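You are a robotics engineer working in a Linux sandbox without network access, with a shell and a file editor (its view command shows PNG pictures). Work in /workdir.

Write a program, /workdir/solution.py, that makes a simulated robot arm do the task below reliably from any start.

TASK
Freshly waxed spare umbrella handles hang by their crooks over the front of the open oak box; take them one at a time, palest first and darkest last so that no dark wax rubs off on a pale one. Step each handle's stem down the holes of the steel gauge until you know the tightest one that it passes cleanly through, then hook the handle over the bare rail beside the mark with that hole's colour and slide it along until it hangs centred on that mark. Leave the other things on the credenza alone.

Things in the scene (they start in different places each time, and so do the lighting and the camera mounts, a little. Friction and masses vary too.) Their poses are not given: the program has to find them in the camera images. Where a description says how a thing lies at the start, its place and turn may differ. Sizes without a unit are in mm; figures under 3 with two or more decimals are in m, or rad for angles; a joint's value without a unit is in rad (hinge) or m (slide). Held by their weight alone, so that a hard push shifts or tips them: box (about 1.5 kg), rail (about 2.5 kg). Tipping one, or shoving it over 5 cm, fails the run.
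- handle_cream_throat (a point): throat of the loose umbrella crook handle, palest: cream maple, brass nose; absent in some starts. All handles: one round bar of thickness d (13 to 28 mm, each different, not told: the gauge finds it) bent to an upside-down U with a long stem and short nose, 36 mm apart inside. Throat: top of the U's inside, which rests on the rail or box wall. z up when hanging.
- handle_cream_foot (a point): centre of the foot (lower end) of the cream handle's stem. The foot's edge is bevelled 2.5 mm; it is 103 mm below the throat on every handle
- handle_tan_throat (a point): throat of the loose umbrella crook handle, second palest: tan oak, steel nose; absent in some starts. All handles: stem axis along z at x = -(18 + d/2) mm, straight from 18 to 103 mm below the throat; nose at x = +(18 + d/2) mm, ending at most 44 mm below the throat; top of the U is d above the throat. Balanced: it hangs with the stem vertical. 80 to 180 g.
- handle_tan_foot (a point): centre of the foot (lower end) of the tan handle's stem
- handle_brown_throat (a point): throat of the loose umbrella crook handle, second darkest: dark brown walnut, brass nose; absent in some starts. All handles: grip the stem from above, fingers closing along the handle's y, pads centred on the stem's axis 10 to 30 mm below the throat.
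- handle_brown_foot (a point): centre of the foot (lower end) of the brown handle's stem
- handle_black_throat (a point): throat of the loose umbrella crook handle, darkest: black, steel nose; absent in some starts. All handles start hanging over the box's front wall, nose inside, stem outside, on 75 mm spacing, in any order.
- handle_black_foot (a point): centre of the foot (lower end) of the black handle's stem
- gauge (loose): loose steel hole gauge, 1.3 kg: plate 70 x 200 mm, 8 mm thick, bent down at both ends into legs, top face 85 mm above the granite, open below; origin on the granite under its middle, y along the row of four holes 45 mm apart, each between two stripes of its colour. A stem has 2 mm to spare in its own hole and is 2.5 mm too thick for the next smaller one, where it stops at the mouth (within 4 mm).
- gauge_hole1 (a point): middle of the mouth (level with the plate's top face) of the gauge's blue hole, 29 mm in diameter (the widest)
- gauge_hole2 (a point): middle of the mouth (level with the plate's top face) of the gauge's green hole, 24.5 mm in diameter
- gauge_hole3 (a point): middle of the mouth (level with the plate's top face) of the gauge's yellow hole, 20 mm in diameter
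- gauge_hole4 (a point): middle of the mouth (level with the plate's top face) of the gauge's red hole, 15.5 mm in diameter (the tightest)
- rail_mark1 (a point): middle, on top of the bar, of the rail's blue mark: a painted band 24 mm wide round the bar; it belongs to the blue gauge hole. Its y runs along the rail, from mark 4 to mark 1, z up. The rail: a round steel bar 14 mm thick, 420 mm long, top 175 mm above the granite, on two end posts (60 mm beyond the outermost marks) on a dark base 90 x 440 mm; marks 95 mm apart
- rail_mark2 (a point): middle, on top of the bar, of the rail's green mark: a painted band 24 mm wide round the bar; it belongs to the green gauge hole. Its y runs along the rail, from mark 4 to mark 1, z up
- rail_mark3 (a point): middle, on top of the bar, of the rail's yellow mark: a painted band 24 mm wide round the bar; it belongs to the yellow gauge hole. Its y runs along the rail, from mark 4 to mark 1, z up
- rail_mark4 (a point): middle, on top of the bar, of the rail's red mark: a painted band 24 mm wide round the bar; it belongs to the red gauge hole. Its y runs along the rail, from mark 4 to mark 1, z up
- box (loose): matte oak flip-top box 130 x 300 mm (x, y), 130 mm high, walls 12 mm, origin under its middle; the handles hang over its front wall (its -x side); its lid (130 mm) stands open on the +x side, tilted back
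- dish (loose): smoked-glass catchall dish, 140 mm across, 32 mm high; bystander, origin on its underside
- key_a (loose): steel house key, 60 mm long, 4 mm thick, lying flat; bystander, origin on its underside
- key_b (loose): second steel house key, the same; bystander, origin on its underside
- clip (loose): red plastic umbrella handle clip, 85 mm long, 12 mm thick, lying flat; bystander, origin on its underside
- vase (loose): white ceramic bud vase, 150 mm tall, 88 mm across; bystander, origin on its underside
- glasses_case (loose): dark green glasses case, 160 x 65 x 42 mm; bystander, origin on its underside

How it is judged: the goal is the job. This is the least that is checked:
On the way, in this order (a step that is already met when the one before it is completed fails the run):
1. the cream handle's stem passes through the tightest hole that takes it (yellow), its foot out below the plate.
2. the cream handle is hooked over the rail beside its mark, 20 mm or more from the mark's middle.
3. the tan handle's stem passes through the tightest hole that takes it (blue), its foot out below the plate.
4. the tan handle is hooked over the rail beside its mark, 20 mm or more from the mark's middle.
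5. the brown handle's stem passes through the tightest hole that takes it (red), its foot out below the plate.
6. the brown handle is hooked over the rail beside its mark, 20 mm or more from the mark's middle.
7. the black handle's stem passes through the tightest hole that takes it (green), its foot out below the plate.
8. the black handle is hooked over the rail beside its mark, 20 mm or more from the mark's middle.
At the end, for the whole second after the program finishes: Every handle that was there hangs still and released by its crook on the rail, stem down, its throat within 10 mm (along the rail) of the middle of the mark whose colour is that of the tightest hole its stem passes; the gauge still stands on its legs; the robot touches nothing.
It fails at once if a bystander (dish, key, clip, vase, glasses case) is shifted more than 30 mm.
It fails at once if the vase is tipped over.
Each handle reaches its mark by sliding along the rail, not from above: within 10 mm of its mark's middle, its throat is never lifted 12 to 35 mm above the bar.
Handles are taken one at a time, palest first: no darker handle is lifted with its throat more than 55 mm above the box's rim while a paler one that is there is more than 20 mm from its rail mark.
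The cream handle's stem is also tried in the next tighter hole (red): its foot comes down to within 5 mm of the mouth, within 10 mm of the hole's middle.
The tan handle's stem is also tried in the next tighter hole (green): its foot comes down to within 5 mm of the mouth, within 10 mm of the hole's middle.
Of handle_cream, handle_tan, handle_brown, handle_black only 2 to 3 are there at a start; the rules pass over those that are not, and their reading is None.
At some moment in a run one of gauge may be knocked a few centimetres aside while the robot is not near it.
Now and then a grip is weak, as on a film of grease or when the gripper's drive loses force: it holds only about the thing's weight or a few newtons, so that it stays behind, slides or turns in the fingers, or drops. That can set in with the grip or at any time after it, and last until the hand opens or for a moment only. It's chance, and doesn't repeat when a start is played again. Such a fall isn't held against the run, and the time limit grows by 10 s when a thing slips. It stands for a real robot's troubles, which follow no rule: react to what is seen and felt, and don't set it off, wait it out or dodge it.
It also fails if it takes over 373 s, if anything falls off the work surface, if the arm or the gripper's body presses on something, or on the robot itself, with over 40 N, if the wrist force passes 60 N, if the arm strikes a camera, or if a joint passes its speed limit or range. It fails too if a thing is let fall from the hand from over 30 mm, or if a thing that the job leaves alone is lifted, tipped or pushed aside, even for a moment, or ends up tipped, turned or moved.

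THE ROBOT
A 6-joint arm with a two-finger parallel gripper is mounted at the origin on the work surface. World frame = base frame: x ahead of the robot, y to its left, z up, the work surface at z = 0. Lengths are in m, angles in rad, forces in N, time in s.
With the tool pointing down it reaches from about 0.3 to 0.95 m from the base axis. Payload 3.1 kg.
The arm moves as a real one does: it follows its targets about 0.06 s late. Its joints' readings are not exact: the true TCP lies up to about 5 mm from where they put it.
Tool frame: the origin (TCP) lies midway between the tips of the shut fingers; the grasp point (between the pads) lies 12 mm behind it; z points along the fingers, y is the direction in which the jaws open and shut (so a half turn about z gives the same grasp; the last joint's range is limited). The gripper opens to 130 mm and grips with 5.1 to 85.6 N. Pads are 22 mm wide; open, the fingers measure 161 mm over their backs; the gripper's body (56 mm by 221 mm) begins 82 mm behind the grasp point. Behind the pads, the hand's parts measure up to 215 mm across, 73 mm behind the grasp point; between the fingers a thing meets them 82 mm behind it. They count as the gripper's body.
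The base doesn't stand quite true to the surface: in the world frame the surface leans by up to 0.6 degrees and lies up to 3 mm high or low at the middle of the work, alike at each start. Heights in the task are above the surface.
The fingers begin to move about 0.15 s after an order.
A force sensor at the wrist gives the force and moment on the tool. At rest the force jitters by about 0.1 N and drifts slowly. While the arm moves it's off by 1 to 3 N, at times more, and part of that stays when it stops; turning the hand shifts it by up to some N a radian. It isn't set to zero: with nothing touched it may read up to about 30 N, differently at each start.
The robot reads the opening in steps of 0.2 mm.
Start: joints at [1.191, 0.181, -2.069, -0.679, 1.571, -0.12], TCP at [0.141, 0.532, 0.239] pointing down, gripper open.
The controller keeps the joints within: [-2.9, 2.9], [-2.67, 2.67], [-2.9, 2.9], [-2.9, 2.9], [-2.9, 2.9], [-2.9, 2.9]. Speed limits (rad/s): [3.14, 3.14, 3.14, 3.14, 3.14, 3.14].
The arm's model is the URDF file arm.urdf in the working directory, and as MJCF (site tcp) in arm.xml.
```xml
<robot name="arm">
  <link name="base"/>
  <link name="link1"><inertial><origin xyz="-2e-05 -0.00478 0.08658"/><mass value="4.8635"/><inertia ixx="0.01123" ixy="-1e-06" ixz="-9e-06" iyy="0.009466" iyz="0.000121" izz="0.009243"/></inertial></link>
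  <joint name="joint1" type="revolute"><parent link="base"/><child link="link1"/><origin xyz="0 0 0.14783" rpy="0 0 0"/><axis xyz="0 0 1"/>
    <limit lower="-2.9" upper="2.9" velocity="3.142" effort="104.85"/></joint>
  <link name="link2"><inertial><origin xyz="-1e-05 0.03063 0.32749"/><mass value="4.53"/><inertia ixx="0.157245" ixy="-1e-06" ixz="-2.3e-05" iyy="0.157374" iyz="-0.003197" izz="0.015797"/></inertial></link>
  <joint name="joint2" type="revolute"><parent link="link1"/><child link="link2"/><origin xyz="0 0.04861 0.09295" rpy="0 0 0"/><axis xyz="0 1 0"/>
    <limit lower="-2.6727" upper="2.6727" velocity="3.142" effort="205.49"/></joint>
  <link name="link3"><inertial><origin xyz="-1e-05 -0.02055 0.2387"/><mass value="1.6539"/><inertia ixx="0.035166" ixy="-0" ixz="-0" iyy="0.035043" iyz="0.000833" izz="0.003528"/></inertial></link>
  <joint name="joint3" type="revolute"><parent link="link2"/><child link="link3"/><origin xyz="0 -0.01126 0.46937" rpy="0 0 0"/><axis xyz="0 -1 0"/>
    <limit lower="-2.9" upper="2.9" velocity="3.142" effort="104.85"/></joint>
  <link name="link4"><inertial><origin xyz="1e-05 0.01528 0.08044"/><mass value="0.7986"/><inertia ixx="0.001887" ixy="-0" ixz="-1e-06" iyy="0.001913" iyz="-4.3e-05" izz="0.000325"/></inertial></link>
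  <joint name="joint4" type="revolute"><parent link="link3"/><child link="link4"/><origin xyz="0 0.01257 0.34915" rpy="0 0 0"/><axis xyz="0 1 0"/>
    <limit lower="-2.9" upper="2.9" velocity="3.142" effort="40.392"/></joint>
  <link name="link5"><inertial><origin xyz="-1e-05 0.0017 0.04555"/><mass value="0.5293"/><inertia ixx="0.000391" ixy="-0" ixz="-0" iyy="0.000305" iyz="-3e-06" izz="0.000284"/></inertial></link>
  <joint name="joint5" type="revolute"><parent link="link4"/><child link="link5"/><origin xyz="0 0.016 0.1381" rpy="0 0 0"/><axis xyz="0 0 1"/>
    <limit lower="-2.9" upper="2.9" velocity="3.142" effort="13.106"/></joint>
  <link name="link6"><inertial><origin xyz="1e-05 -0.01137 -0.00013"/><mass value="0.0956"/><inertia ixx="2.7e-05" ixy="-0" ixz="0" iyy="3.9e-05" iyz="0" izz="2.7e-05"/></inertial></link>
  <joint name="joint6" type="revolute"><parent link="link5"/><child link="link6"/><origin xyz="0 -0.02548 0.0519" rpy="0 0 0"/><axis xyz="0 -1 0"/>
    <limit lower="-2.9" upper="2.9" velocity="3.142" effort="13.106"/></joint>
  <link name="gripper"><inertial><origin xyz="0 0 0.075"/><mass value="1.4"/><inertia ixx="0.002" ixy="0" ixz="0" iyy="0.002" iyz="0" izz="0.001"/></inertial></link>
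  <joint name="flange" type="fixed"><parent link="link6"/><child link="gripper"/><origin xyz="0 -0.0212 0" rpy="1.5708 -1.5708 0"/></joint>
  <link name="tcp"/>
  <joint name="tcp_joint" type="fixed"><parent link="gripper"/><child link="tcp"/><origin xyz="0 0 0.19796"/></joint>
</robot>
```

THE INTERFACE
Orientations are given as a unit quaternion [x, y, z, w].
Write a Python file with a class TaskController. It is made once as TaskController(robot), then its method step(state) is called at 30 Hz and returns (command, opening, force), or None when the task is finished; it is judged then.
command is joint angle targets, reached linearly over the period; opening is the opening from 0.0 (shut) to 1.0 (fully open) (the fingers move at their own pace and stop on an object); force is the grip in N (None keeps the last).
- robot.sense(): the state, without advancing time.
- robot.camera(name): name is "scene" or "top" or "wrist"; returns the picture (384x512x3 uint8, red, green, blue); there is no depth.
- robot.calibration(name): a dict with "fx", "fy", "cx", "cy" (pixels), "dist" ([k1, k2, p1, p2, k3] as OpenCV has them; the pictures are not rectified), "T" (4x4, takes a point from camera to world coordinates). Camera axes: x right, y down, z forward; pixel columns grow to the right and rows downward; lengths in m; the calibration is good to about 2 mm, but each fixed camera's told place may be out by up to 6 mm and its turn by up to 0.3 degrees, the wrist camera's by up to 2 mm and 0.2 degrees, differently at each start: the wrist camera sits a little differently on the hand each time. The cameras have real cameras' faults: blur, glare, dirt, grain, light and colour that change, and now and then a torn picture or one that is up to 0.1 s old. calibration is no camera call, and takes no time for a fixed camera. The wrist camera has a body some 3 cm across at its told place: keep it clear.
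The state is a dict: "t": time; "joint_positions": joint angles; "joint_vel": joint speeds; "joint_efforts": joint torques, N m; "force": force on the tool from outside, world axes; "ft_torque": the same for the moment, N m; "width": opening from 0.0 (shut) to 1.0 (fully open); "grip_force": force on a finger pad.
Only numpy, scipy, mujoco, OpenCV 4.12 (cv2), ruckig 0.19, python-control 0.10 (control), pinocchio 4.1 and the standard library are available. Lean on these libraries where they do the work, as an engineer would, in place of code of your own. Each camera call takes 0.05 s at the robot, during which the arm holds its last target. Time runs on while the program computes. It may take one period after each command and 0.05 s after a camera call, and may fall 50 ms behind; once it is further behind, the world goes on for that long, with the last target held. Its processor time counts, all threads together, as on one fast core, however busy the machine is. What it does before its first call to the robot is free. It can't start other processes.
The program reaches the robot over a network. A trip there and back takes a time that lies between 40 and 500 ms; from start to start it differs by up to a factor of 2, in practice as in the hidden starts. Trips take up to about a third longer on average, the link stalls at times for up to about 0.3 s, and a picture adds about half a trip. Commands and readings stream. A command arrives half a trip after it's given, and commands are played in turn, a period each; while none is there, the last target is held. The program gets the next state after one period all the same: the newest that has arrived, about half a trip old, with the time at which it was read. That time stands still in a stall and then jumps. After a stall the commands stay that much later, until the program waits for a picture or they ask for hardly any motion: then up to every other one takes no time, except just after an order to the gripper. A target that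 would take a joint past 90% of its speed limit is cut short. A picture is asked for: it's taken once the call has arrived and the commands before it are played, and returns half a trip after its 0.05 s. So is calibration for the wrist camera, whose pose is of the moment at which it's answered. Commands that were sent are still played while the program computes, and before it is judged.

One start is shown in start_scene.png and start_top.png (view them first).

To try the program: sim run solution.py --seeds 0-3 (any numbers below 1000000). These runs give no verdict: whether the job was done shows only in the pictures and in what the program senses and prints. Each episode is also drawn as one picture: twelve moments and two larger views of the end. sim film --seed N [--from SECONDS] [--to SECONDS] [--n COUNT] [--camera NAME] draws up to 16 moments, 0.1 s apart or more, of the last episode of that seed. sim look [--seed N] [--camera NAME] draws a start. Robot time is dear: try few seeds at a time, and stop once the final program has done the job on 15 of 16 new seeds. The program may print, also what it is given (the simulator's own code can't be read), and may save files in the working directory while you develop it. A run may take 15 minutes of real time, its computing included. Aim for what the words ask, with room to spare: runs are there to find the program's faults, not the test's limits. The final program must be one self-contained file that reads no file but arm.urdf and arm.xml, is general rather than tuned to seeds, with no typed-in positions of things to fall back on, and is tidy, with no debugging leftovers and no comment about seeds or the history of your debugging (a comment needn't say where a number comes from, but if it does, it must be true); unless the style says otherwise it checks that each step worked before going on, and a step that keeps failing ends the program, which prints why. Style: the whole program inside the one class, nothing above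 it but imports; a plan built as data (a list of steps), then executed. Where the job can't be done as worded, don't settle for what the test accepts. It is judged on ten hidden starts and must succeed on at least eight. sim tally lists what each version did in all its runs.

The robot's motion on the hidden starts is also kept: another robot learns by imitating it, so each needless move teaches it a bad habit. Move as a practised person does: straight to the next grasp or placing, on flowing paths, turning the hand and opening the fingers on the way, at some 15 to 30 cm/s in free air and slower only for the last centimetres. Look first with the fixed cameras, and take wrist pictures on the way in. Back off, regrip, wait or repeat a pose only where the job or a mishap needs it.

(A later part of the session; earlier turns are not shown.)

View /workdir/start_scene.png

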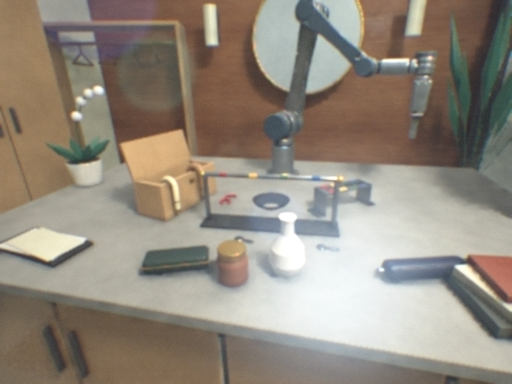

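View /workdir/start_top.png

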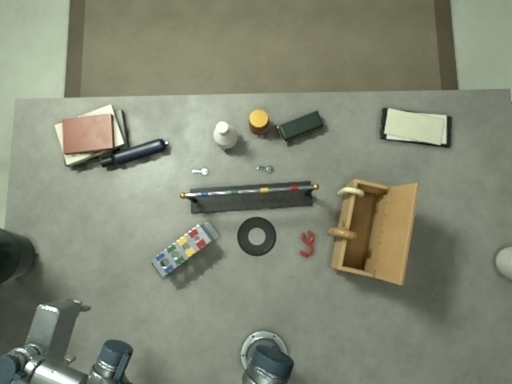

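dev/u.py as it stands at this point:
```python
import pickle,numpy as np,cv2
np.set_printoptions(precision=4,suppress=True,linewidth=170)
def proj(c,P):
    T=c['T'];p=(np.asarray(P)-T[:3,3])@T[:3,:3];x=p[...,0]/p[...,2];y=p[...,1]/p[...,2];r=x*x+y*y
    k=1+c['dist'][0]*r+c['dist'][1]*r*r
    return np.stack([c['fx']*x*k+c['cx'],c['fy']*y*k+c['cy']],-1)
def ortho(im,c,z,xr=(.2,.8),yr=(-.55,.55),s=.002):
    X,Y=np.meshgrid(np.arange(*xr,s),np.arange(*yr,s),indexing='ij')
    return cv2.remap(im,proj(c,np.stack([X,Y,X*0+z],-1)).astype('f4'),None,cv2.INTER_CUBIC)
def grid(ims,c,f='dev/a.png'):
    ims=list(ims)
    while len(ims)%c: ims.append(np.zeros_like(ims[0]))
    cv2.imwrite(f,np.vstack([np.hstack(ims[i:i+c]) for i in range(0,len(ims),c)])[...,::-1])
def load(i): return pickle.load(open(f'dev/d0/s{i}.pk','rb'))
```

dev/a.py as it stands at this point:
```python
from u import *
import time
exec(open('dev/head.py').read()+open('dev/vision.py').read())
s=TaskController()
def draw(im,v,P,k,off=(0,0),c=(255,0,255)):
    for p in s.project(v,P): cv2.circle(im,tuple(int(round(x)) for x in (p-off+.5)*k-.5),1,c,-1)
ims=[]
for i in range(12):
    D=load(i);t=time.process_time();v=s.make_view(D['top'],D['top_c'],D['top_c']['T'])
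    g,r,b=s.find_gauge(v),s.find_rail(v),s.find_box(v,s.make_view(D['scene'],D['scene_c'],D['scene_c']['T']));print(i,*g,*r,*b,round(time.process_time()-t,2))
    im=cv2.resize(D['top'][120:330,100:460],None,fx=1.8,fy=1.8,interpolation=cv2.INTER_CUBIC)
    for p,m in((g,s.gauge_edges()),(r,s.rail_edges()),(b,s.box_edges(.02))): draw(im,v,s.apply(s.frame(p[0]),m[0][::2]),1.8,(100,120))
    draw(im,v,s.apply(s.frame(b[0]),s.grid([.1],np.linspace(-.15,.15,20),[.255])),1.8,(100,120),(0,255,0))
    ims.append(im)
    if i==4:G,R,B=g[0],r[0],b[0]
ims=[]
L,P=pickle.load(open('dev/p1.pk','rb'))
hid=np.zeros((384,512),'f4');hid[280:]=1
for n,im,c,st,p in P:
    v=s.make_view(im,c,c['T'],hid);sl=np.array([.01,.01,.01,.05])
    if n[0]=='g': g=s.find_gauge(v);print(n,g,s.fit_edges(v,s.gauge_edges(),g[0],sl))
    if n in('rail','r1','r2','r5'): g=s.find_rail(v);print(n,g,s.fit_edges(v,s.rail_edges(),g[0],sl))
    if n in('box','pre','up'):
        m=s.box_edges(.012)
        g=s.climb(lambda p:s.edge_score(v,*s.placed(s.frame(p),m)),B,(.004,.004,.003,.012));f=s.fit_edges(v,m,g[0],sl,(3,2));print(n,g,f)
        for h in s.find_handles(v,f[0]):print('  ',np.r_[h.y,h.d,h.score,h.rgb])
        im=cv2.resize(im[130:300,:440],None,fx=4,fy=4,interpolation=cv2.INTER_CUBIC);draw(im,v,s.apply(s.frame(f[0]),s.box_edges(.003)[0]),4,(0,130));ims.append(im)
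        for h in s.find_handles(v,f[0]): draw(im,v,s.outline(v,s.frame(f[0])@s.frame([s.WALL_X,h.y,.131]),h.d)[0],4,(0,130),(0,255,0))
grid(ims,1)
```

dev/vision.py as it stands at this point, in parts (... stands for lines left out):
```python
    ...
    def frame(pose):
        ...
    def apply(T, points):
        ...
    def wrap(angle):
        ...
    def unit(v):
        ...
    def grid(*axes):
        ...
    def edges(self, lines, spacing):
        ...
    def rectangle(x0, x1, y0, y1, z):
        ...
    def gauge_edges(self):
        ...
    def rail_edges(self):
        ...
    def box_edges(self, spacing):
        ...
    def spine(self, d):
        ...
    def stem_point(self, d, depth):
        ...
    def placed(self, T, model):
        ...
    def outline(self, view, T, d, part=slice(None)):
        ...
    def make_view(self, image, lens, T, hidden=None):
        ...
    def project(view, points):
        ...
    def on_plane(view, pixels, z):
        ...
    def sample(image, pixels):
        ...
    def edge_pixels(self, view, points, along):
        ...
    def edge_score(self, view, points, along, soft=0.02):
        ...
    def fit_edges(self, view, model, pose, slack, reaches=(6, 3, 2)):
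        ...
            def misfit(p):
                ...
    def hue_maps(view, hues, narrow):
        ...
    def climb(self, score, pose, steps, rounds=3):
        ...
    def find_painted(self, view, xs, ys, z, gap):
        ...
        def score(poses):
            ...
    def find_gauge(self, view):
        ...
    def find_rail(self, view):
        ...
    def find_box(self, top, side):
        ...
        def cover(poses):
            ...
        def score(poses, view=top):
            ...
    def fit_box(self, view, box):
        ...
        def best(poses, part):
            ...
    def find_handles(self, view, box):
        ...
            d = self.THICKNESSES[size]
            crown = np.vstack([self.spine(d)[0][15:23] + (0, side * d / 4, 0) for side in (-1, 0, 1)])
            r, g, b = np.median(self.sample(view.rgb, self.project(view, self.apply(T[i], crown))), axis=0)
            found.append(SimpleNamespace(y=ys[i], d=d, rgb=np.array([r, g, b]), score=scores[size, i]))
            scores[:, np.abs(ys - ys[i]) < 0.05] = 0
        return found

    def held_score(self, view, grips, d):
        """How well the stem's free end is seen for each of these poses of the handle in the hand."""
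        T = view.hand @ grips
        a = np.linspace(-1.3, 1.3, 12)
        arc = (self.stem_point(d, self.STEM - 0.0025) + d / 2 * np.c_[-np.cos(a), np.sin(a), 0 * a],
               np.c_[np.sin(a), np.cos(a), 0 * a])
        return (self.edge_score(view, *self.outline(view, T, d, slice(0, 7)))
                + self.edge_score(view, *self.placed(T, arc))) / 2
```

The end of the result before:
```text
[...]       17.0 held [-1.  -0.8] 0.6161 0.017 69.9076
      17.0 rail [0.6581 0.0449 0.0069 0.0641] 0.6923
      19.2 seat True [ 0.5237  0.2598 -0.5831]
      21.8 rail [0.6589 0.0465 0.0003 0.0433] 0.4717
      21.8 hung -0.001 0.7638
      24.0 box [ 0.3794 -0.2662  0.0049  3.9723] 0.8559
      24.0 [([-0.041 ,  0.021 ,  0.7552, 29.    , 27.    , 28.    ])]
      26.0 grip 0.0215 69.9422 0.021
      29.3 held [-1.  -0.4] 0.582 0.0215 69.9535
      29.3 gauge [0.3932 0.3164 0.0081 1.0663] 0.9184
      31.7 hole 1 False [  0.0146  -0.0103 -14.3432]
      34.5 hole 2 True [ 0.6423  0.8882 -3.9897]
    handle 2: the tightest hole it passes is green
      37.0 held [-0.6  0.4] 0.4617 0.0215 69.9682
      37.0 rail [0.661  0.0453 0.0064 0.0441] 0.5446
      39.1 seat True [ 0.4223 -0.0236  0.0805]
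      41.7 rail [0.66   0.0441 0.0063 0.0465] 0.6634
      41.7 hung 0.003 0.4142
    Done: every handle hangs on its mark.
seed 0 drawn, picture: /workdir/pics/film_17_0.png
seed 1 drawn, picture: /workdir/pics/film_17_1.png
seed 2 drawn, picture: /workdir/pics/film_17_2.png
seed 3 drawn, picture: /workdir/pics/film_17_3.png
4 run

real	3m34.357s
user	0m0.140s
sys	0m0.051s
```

```bash
cd /workdir; cat >> dev/u.py <<'E'
import glob,mujoco,time
def ctl():
    g={};exec(''.join(open(f'dev/{n}.py').read() for n in('head','ctrl','vision')),g)
    s=g['TaskController'].__new__(g['TaskController']);s.model=mujoco.MjModel.from_xml_path('arm.xml');s.data=mujoco.MjData(s.model);s.note=lambda *a:None;return s
def views(s,seed,cam='wrist'):
    s.lenses,s.mount,P,s.L=pickle.load(open(f'dev/r/s{seed}.pk','rb'))
    for n,im,st,sn in P:
        if n!=cam: continue
        s.state=st;s.box,s.gauge,s.rail,s.handles=pickle.loads(sn)
        if cam!='wrist':
            v=s.make_view(im,s.lenses[n],s.lenses[n]['T']);v.im=im;v.t=st['t'];yield v;continue
        v=s.hand_view(im);v.im=im;v.t=st['t'];p=v.hand[:2,3]
        v.at='gauge' if v.hand[2,3]<.23 else 'box' if abs(s.wrap(np.arctan2(v.hand[1,0],v.hand[0,0])-s.box[3]))<.15 else 'rail'
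        v.h=min([h for h in s.handles if hasattr(h,'grip')],key=lambda h:abs(h.d-s.width())) if .005<s.width()<.03 else None
        yield v
def zoom(v,k,x0,y0,x1,y1,s=None,*pts):
    im=cv2.resize(v.im[y0:y1,x0:x1],None,fx=k,fy=k,interpolation=cv2.INTER_CUBIC)
    for P,c in zip(pts,((255,0,255),(0,255,0),(0,255,255))):
        for p in s.project(v,P): cv2.circle(im,tuple(int(round(x)) for x in (p-(x0,y0)+.5)*k-.5),1,c,-1)
    return im
E
cat > dev/a.py <<'E'
from u import *
s=ctl();A=[];B=[]
for seed in range(4):
    last=-9
    for v in views(s,seed):
        if v.t-last<1: last=v.t;continue
        last=v.t
        if v.h:
            d=v.h.d;T=v.hand@s.frame(-s.stem_point(d,.029));a=np.linspace(-1.3,1.3,7)
            A.append(zoom(v,4,225,155,305,245,s,s.outline(v,T,d,slice(0,7,2))[0],s.apply(T,s.stem_point(d,.1005)+d/2*np.c_[-np.cos(a),np.sin(a),0*a])))
        if v.at=='rail': B.append(v.im[80:300])
grid(A,5);grid(B,3,'dev/b.png')
E
python dev/a.py
```

View /workdir/dev/a.png

View /workdir/dev/b.png

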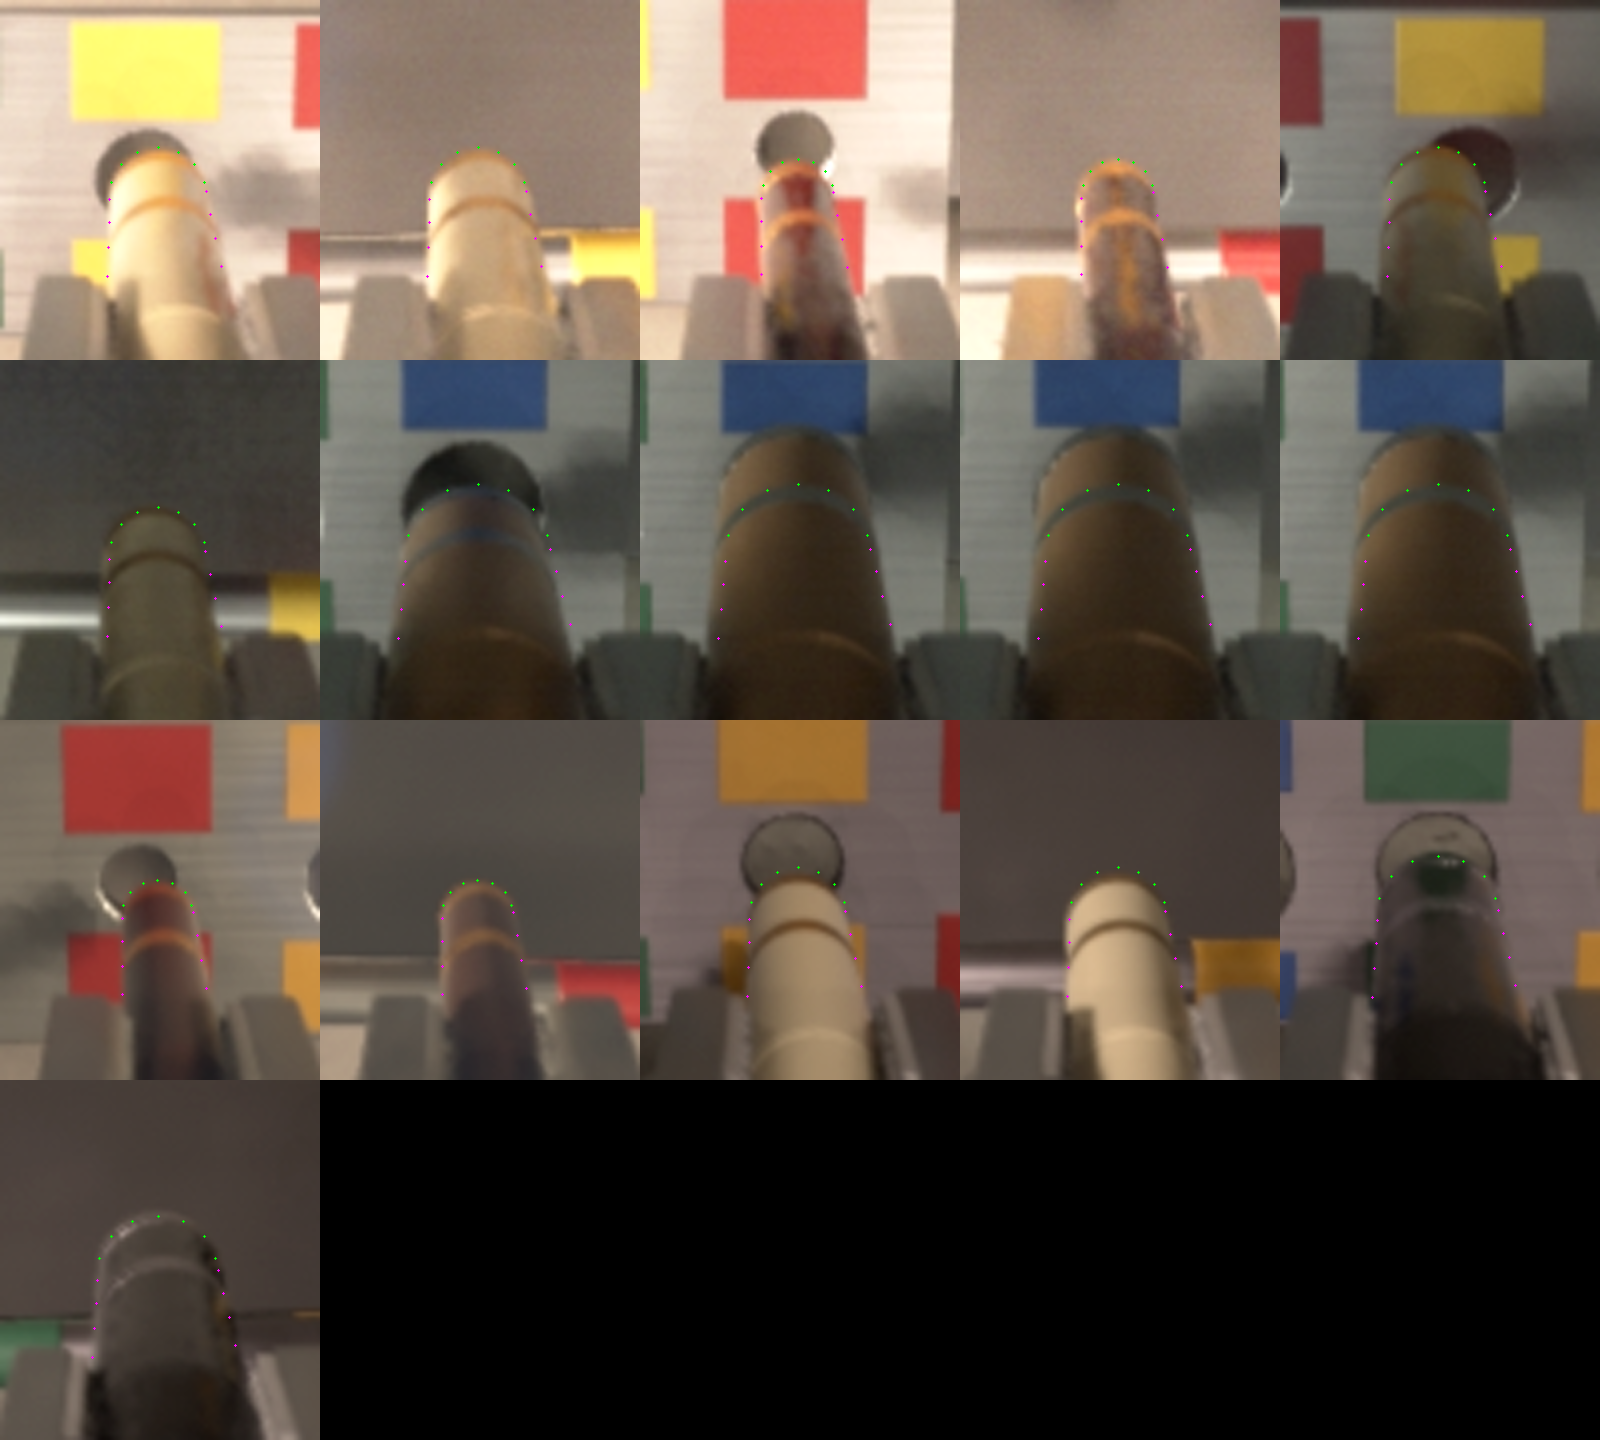

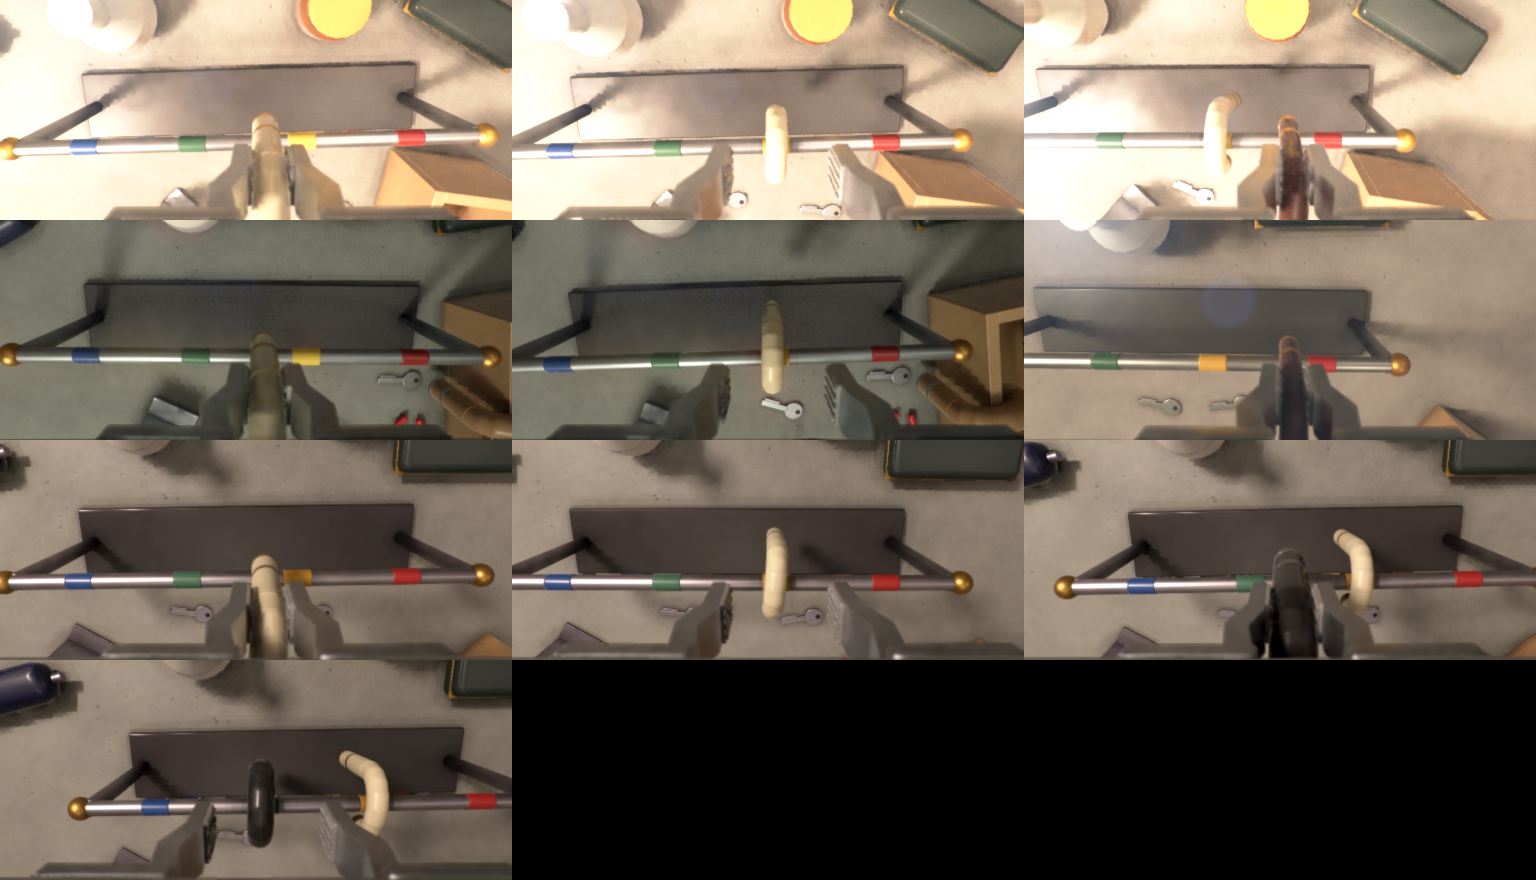

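```bash
cd /workdir; cat > dev/a.py <<'E'
from u import *
import matplotlib.pyplot as plt
s=ctl();f,ax=plt.subplots(4,1,figsize=(18,14))
H=np.arange(-.01,.06,.0005);a=np.linspace(-1.1,1.1,12);S=[]
for seed in range(4):
    last=-9
    for v in views(s,seed):
        if v.t-last<1: last=v.t;continue
        last=v.t
        if v.h and not(seed==1 and v.t>31):
            d=v.h.d;T=v.hand@s.frame(-s.stem_point(d,.029))
            S.append([s.edge_score(v,*s.placed(T,(s.stem_point(d,.103-h)+d/2*np.c_[-np.cos(a),np.sin(a),0*a],np.c_[np.sin(a),np.cos(a),0*a]))) for h in H]);ax[0].plot(H*1000,S[-1],lw=.5)
        if v.at=='rail' and v.t<20 and seed!=2:
            m=s.edges([l for y in s.MARK_Y for l in [((x,y-.01,.168),(x,y+.01,.168)) for x in(-.007,.007)]+[((-.004,y+e,.174),(.004,y+e,.174)) for e in(-.012,.012)]],.002)
            r,q=s.fit_edges(v,m,s.find_rail(v)[0],np.array([.02,.02,.02,.1]),(5,3,2));T=s.frame(r);print(r,q)
            b=np.linspace(0,6.2,24)
            for sg in(-1,1): print(' knob',max((round(s.edge_score(v,*s.placed(T,(np.c_[R*np.cos(b),sg*Y+R*np.sin(b),0*b+.168],np.c_[-np.sin(b),np.cos(b),0*b]))),2),R,Y) for R in np.arange(.008,.015,.0005) for Y in np.arange(.2,.225,.001)))
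            print(' base',np.array([s.edge_score(v,*s.placed(T,s.edges([((.045,-.2,z),(.045,.2,z))],.02)),.1) for z in np.arange(-.01,.031,.004)]))
            print(' ends',np.array([s.edge_score(v,*s.placed(T,s.edges([((.045,y,z),(0,y,z)) for y in(-.22,.22)],.005)),.1) for z in np.arange(-.01,.031,.004)]))
    if seed==1:
        L=s.L;L=L[L[:,0]>25];ax[1].plot(L[:,0],L[:,1:4]-L[40,1:4]);ax[2].plot(L[:,0],L[:,4:7]-L[40,4:7]);ax[3].plot(L[:,0],L[:,8]-70,L[:,0],L[:,7]-26,L[:,0],L[:,17]*10-1.6);ax[3].set_ylim(-1,1)
ax[0].plot(H*1000,np.mean(S,0),'k',lw=3)
for x in ax:x.grid()
plt.tight_layout();plt.savefig('dev/a.png')
E
python dev/a.py
```

View /workdir/dev/a.png

```text
[0.6937 0.0338 0.0066 0.0893] 0.49473684210526314
 knob (np.float64(0.48), np.float64(0.008), np.float64(0.21400000000000002))
 knob (np.float64(0.2), np.float64(0.009000000000000001), np.float64(0.21500000000000002))
 base [0.4387 0.4499 0.4735 0.4769 0.4628 0.4984 0.5093 0.5122 0.5031 0.4761 0.4335]
 ends [-0.1356 -0.0808 -0.0066  0.0803  0.1916  0.2013  0.2671  0.1222  0.0099 -0.037  -0.034 ]
[0.6238 0.1129 0.007  6.1889] 0.5625
 knob (np.float64(0.19), np.float64(0.014500000000000006), np.float64(0.21600000000000003))
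 knob (np.float64(0.06), np.float64(0.010000000000000002), np.float64(0.21600000000000003))
 base [0.3925 0.3717 0.3327 0.3076 0.2774 0.2707 0.2383 0.2186 0.2117 0.2122 0.1935]
 ends [-0.0429 -0.0111  0.0833  0.175   0.221   0.2842  0.2463  0.1192  0.0657  0.0101 -0.0131]
[0.6589 0.0449 0.0081 0.066 ] 0.9587628865979382
 knob (np.float64(0.5), np.float64(0.008), np.float64(0.21400000000000002))
 knob (np.float64(0.42), np.float64(0.008), np.float64(0.21800000000000003))
 base [0.5239 0.5524 0.5625 0.575  0.5551 0.5099 0.4346 0.3615 0.288  0.2534 0.232 ]
 ends [-0.1549 -0.1184 -0.007   0.3234  0.5087  0.4743  0.3216  0.1729  0.0281 -0.0026  0.014 ]
```

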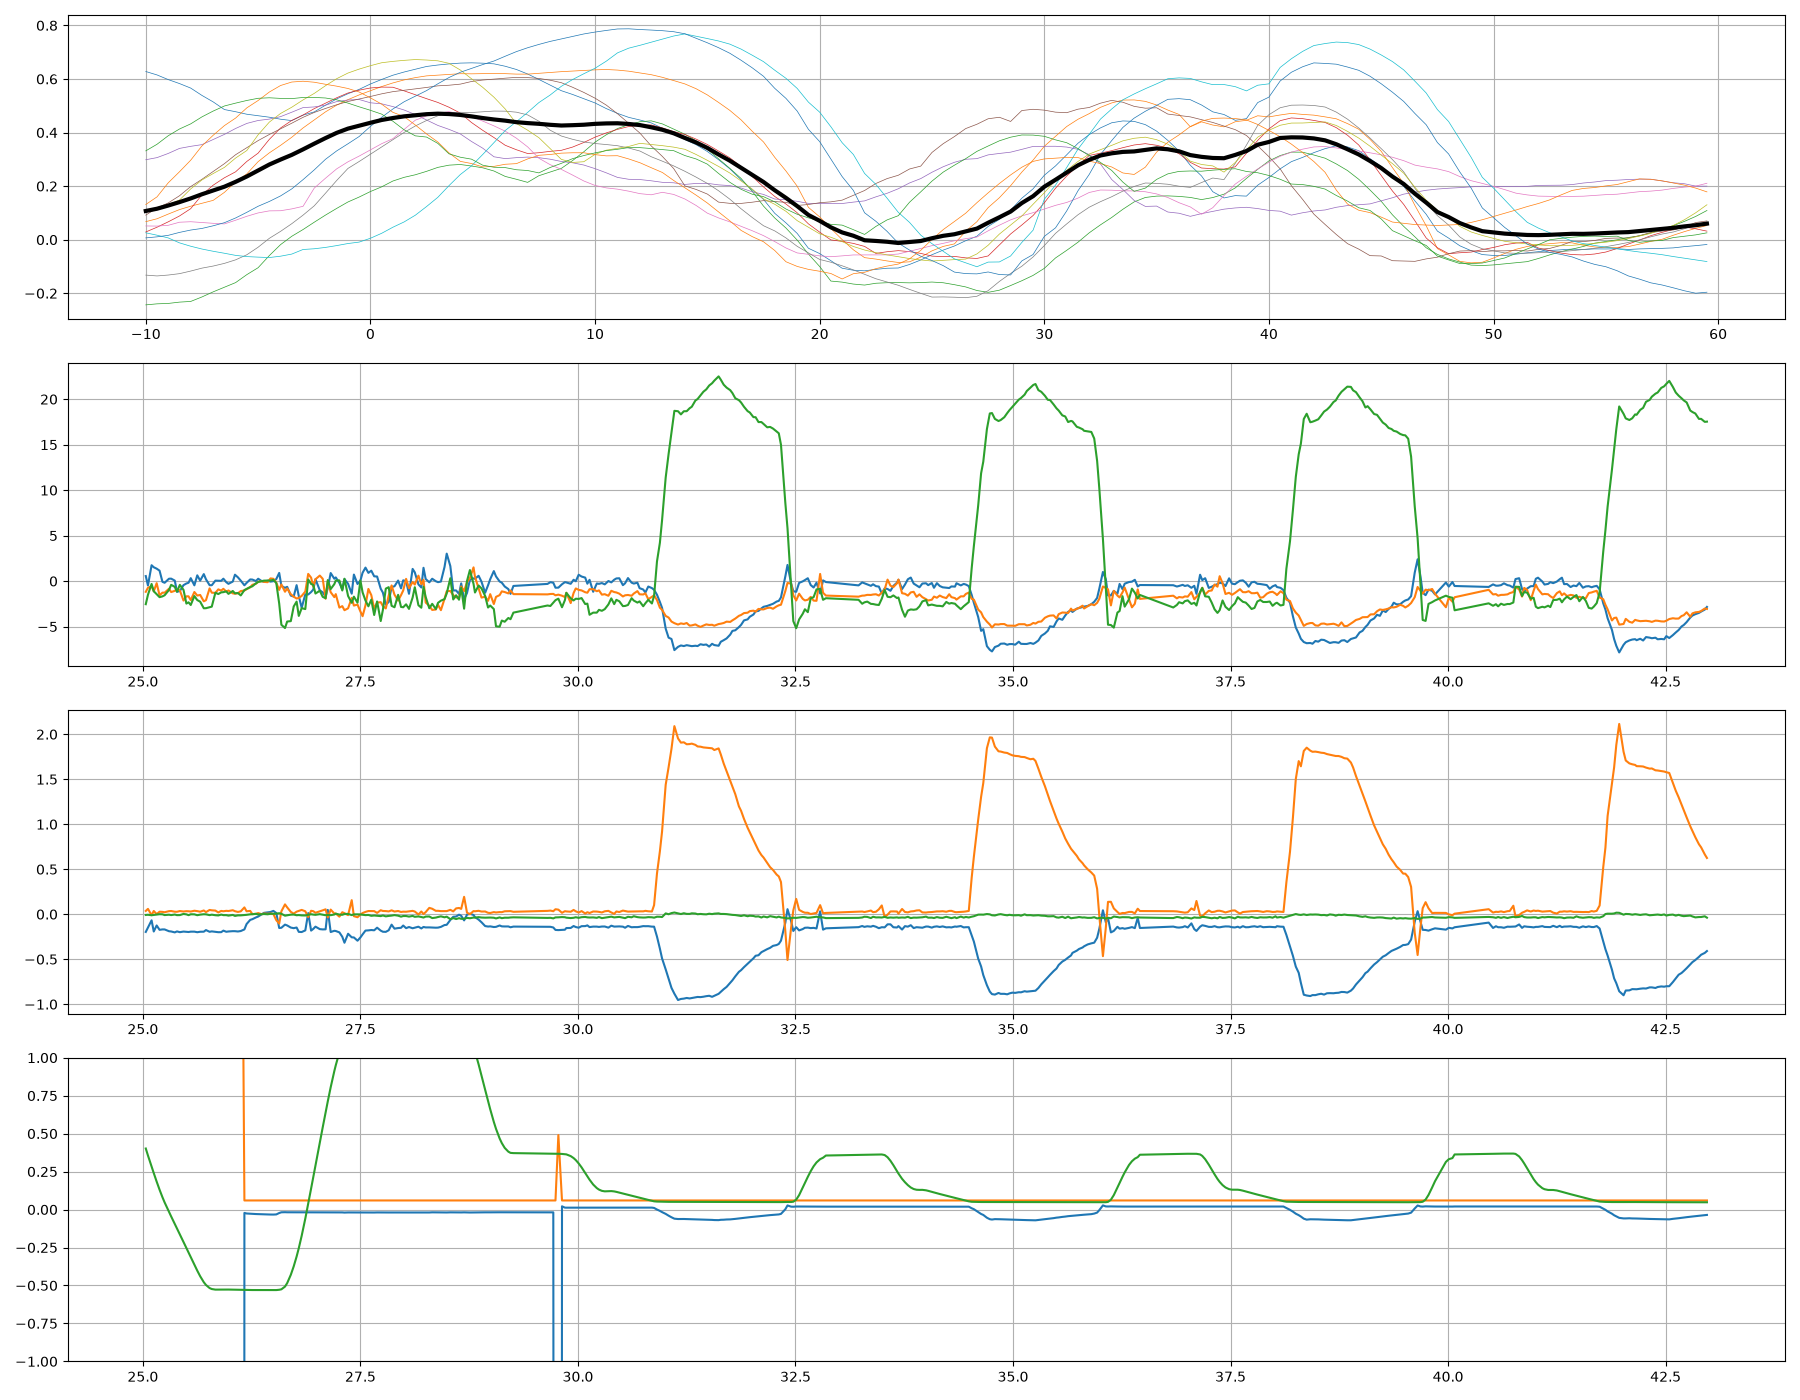

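```bash
cd /workdir; cat > dev/ed.py <<'E'
import re
def setdef(f,name,text):
    s=open(f).read();m=re.search(r'^(    @\w+\n)?    def %s\(.*?(?=^    (def |@|# )|\Z)'%name,s,re.S|re.M);assert m,name
    open(f,'w').write(s[:m.start()]+(text.strip('\n')+'\n\n' if text else '')+s[m.end():])
def rep(f,a,b):
    s=open(f).read();assert a in s,a;open(f,'w').write(s.replace(a,b))
V,C,H='dev/vision.py','dev/ctrl.py','dev/head.py'
E
cat > dev/e.py <<'E'
from ed import *
setdef(V,'rail_edges','')
setdef(C,'fit_rail','')
setdef(V,'held_score','''
    def fit_rail(self, view, rail):
        """Refines the rail's pose on whichever marks a wrist picture shows; also gives how clear they are."""
        maps = [np.sqrt(np.minimum(m, 0.5)) * view.seen for m in self.hue_maps(view, self.HUES, 1.0)]
        z = self.BAR_TOP - self.BAR_RADIUS
        ys = [-0.0105, -0.004, 0.004, 0.0105]
        inside = np.vstack([self.grid([-0.005, 0.005], ys, [z]), self.grid([0], ys, [z + 0.005])])
        outside = np.vstack([self.grid([-0.009, 0.009], ys, [z]),
                             self.grid([-0.004, 0, 0.004], [-0.0145, 0.0145], [z + 0.004])])
        lines = self.edges([((x, -0.19, z), (x, 0.19, z)) for x in (-self.BAR_RADIUS, self.BAR_RADIUS)]
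                           + self.rectangle(-0.045, 0.045, -0.22, 0.22, 0.008), 0.03)

        def paint(poses):
            T = self.frame(poses)
            return sum(sign * self.sample(m, self.project(view, self.apply(T, spots + (0, y, 0)))).mean(1)
                       for m, y in zip(maps, self.MARK_Y) for sign, spots in ((1, inside), (-1, outside)))

        def score(poses):
            return (paint(poses) + self.edge_score(view, *self.placed(self.frame(poses), lines), 0.05)
                    - ((poses[:, 2] - rail[2]) / 0.02) ** 2)

        shifts = np.arange(-0.032, 0.033, 0.004)
        poses = rail + self.grid(shifts, shifts, [0], np.arange(-0.06, 0.061, 0.02))
        pose, _ = self.climb(score, poses[paint(poses).argmax()], (0.002, 0.002, 0.002, 0.016))
        return pose, paint(pose[None])[0]

    def stem_score(self, view, T, d):
        """How well a stem's flanks, and the two rings above its foot, are seen for each pose of a handle."""
        a = np.linspace(-1.2, 1.2, 7)
        rim, tangent = d / 2 * np.c_[-np.cos(a), np.sin(a), 0 * a], np.c_[np.sin(a), np.cos(a), 0 * a]

        def arcs(*heights):
            points = np.vstack([self.stem_point(d, self.STEM - h) + rim for h in heights])
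            return self.edge_score(view, *self.placed(T, (points, np.tile(tangent, (len(heights), 1)))))

        return (0.4 * self.edge_score(view, *self.outline(view, T, d, slice(0, 16)))
                + 0.6 * arcs(0.002, 0.011, 0.034, 0.042) - 0.3 * np.maximum(arcs(0.023, 0.054), 0))

    def fit_grip(self, view, d):
        """Pose in the hand, and score, of a handle that may have turned and slid between the pads."""
        def grips(slips):
            turn = self.frame(slips[:, 2:] * (0, 0, 0, 0, 1) + (0, 0, self.PAD_BACK, 0, 0))
            return turn @ self.frame(slips[:, :2] @ [(1, 0, 0), (0, 0, 1)] - self.stem_point(d, self.GRIP_DEPTH)
                                     + (0, self.jaw_centre, 0))

        def score(slips):
            return self.stem_score(view, view.hand @ grips(slips), d) - np.abs(slips[:, :2]) @ (3, 1.5)

        slips = self.grid(np.arange(-0.012, 0.0121, 0.006), np.arange(-0.024, 0.037, 0.004), np.arange(-0.7, 1.9, 0.02))
        slip, best = max((self.climb(score, s, (0.002, 0.002, 0.015)) for s in slips[np.argsort(-score(slips))[:4]]),
                         key=lambda f: f[1])
        self.note("slip", slip, best)
        return grips(slip[None])[0], best
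''')
E
python dev/e.py; cat > dev/a.py <<'E'
from u import *
import sys
s=ctl();s.note=print;s.jaw_centre=0;B=[]
for seed in sys.argv[1:]:
    for v in views(s,seed):
        if v.h:
            d=v.h.d;sh=s.grid(np.arange(-.02,.0201,.0005),np.arange(-.003,.0031,.0005));t=time.process_time()
            sc=s.stem_score(v,v.hand@s.frame(sh)@s.frame(-s.stem_point(d,.029)),d)
            print(seed,round(v.t,1),v.at,sh[sc.argmax()]*1000,sc.max().round(2),'2nd',sc[abs(sh[:,0]-sh[sc.argmax(),0])>.004].max().round(2),end=' ');s.jaw_centre=sh[sc.argmax(),1];s.fit_grip(v,d)
        if v.at=='rail':
            r=s.rail.copy();r[2]=s.box[2];t=time.process_time();r,q=s.fit_rail(v,r);print('      rail',r,q.round(2),round(time.process_time()-t,2))
E
OMP_NUM_THREADS=1 python dev/a.py 0 1 2 3
```

```text
0 9.7 gauge [0. 0.] 0.45 2nd 0.32 slip [ 0.     -0.001  -0.0087] 0.4598800127950257
0 16.9 rail [0. 0.] 0.48 2nd 0.33 slip [-0.0005 -0.006  -0.0275] 0.49047833309297323
      rail [0.6927 0.0344 0.0081 0.1247] 1.25 0.17
      rail [0.6926 0.0329 0.0091 0.1171] 1.33 0.13
0 28.1 gauge [9.5 1. ] 0.41 2nd 0.39 slip [ 0.0075  0.0015 -0.0287] 0.4127272877221744
0 33.1 rail [10.   1.5] 0.43 2nd 0.43 slip [ 0.009 -0.027  0.01 ] 0.437735154524173
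      rail [0.6911 0.0321 0.0048 0.1256] 0.66 0.12
0 33.7 rail [0.5 1. ] 0.44 2nd 0.43 slip [ 0.003  -0.0085  0.0013] 0.46327020935034274
      rail [0.6911 0.0316 0.0053 0.1256] 0.68 0.17
0 34.3 rail [0.5 1. ] 0.43 2nd 0.43 slip [ 0.0015 -0.005  -0.0062] 0.453769586827764
      rail [0.6911 0.0326 0.0043 0.1256] 0.63 0.14
0 35.0 rail [10.   1.5] 0.43 2nd 0.42 slip [ 0.0045 -0.001  -0.0737] 0.44340974104034203
      rail [0.6911 0.0326 0.0043 0.1256] 0.64 0.18
1 9.8 gauge [-1.  -1.5] 0.39 2nd 0.3 slip [-0.002   0.002  -0.0037] 0.3972691227171473
1 17.4 rail [-0.5 -1.5] 0.37 2nd 0.31 slip [-0.001   0.     -0.0062] 0.3703386613171146
      rail [0.6255 0.113  0.0081 6.2318] 1.75 0.22
      rail [0.6255 0.112  0.0081 6.2295] 1.55 0.2
1 29.5 gauge [ 0.  -1.5] 0.43 2nd 0.36 slip [ 0.     -0.0185  0.0525] 0.4882205876832663
1 33.1 gauge [-7.  -1.5] 0.44 2nd 0.4 slip [-0.0025  0.      0.1088] 0.5119469685930526
1 36.7 gauge [-7.  -1.5] 0.44 2nd 0.4 slip [-0.0015 -0.002   0.1125] 0.4941063856081925
1 40.4 gauge [-7.  -1.5] 0.45 2nd 0.4 slip [-0.001  -0.0025  0.1163] 0.5212017545948575
2 10.7 gauge [9.5 1. ] 0.43 2nd 0.41 slip [ 0.0025  0.003  -0.1012] 0.4573802941383104
2 16.2 rail [ 0.  -0.5] 0.52 2nd 0.48 slip [ 0.     -0.003  -0.0137] 0.5170523060273295
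      rail [0.6529 0.0173 0.0065 0.0522] 1.11 0.18
2 16.8 rail [ 0.  -0.5] 0.51 2nd 0.47 slip [ 0.    -0.003 -0.015] 0.5193597866863653
      rail [0.6524 0.0148 0.007  0.0522] 1.13 0.12
2 17.3 rail [ 0.  -0.5] 0.51 2nd 0.47 slip [ 0.    -0.003 -0.015] 0.5172620005001596
      rail [0.6524 0.0158 0.006  0.0522] 1.11 0.11
2 17.9 rail [ 0.  -0.5] 0.51 2nd 0.48 slip [ 0.    -0.003 -0.015] 0.5227286573660581
      rail [0.6524 0.0158 0.006  0.0522] 1.12 0.12
3 9.9 gauge [1.5 0.5] 0.54 2nd 0.38 slip [ 0.0005 -0.0075 -0.04  ] 0.6041906116154099
3 17.0 rail [ 1.  -0.5] 0.55 2nd 0.38 slip [ 0.     -0.0045 -0.025 ] 0.5796319081590745
      rail [0.6602 0.0449 0.0091 0.0725] 1.58 0.2
      rail [0.6591 0.0444 0.0091 0.0681] 1.55 0.19
3 29.3 gauge [-9. -1.] 0.45 2nd 0.45 slip [-0.0055 -0.004   0.0425] 0.4413134202808893
3 37.0 rail [-1.   0.5] 0.38 2nd 0.27 slip [ 0.     -0.0005  0.0088] 0.38721751249920905
      rail [0.6594 0.0455 0.0094 0.0633] 1.35 0.1
      rail [0.659  0.0443 0.0094 0.0601] 1.29 0.14
```

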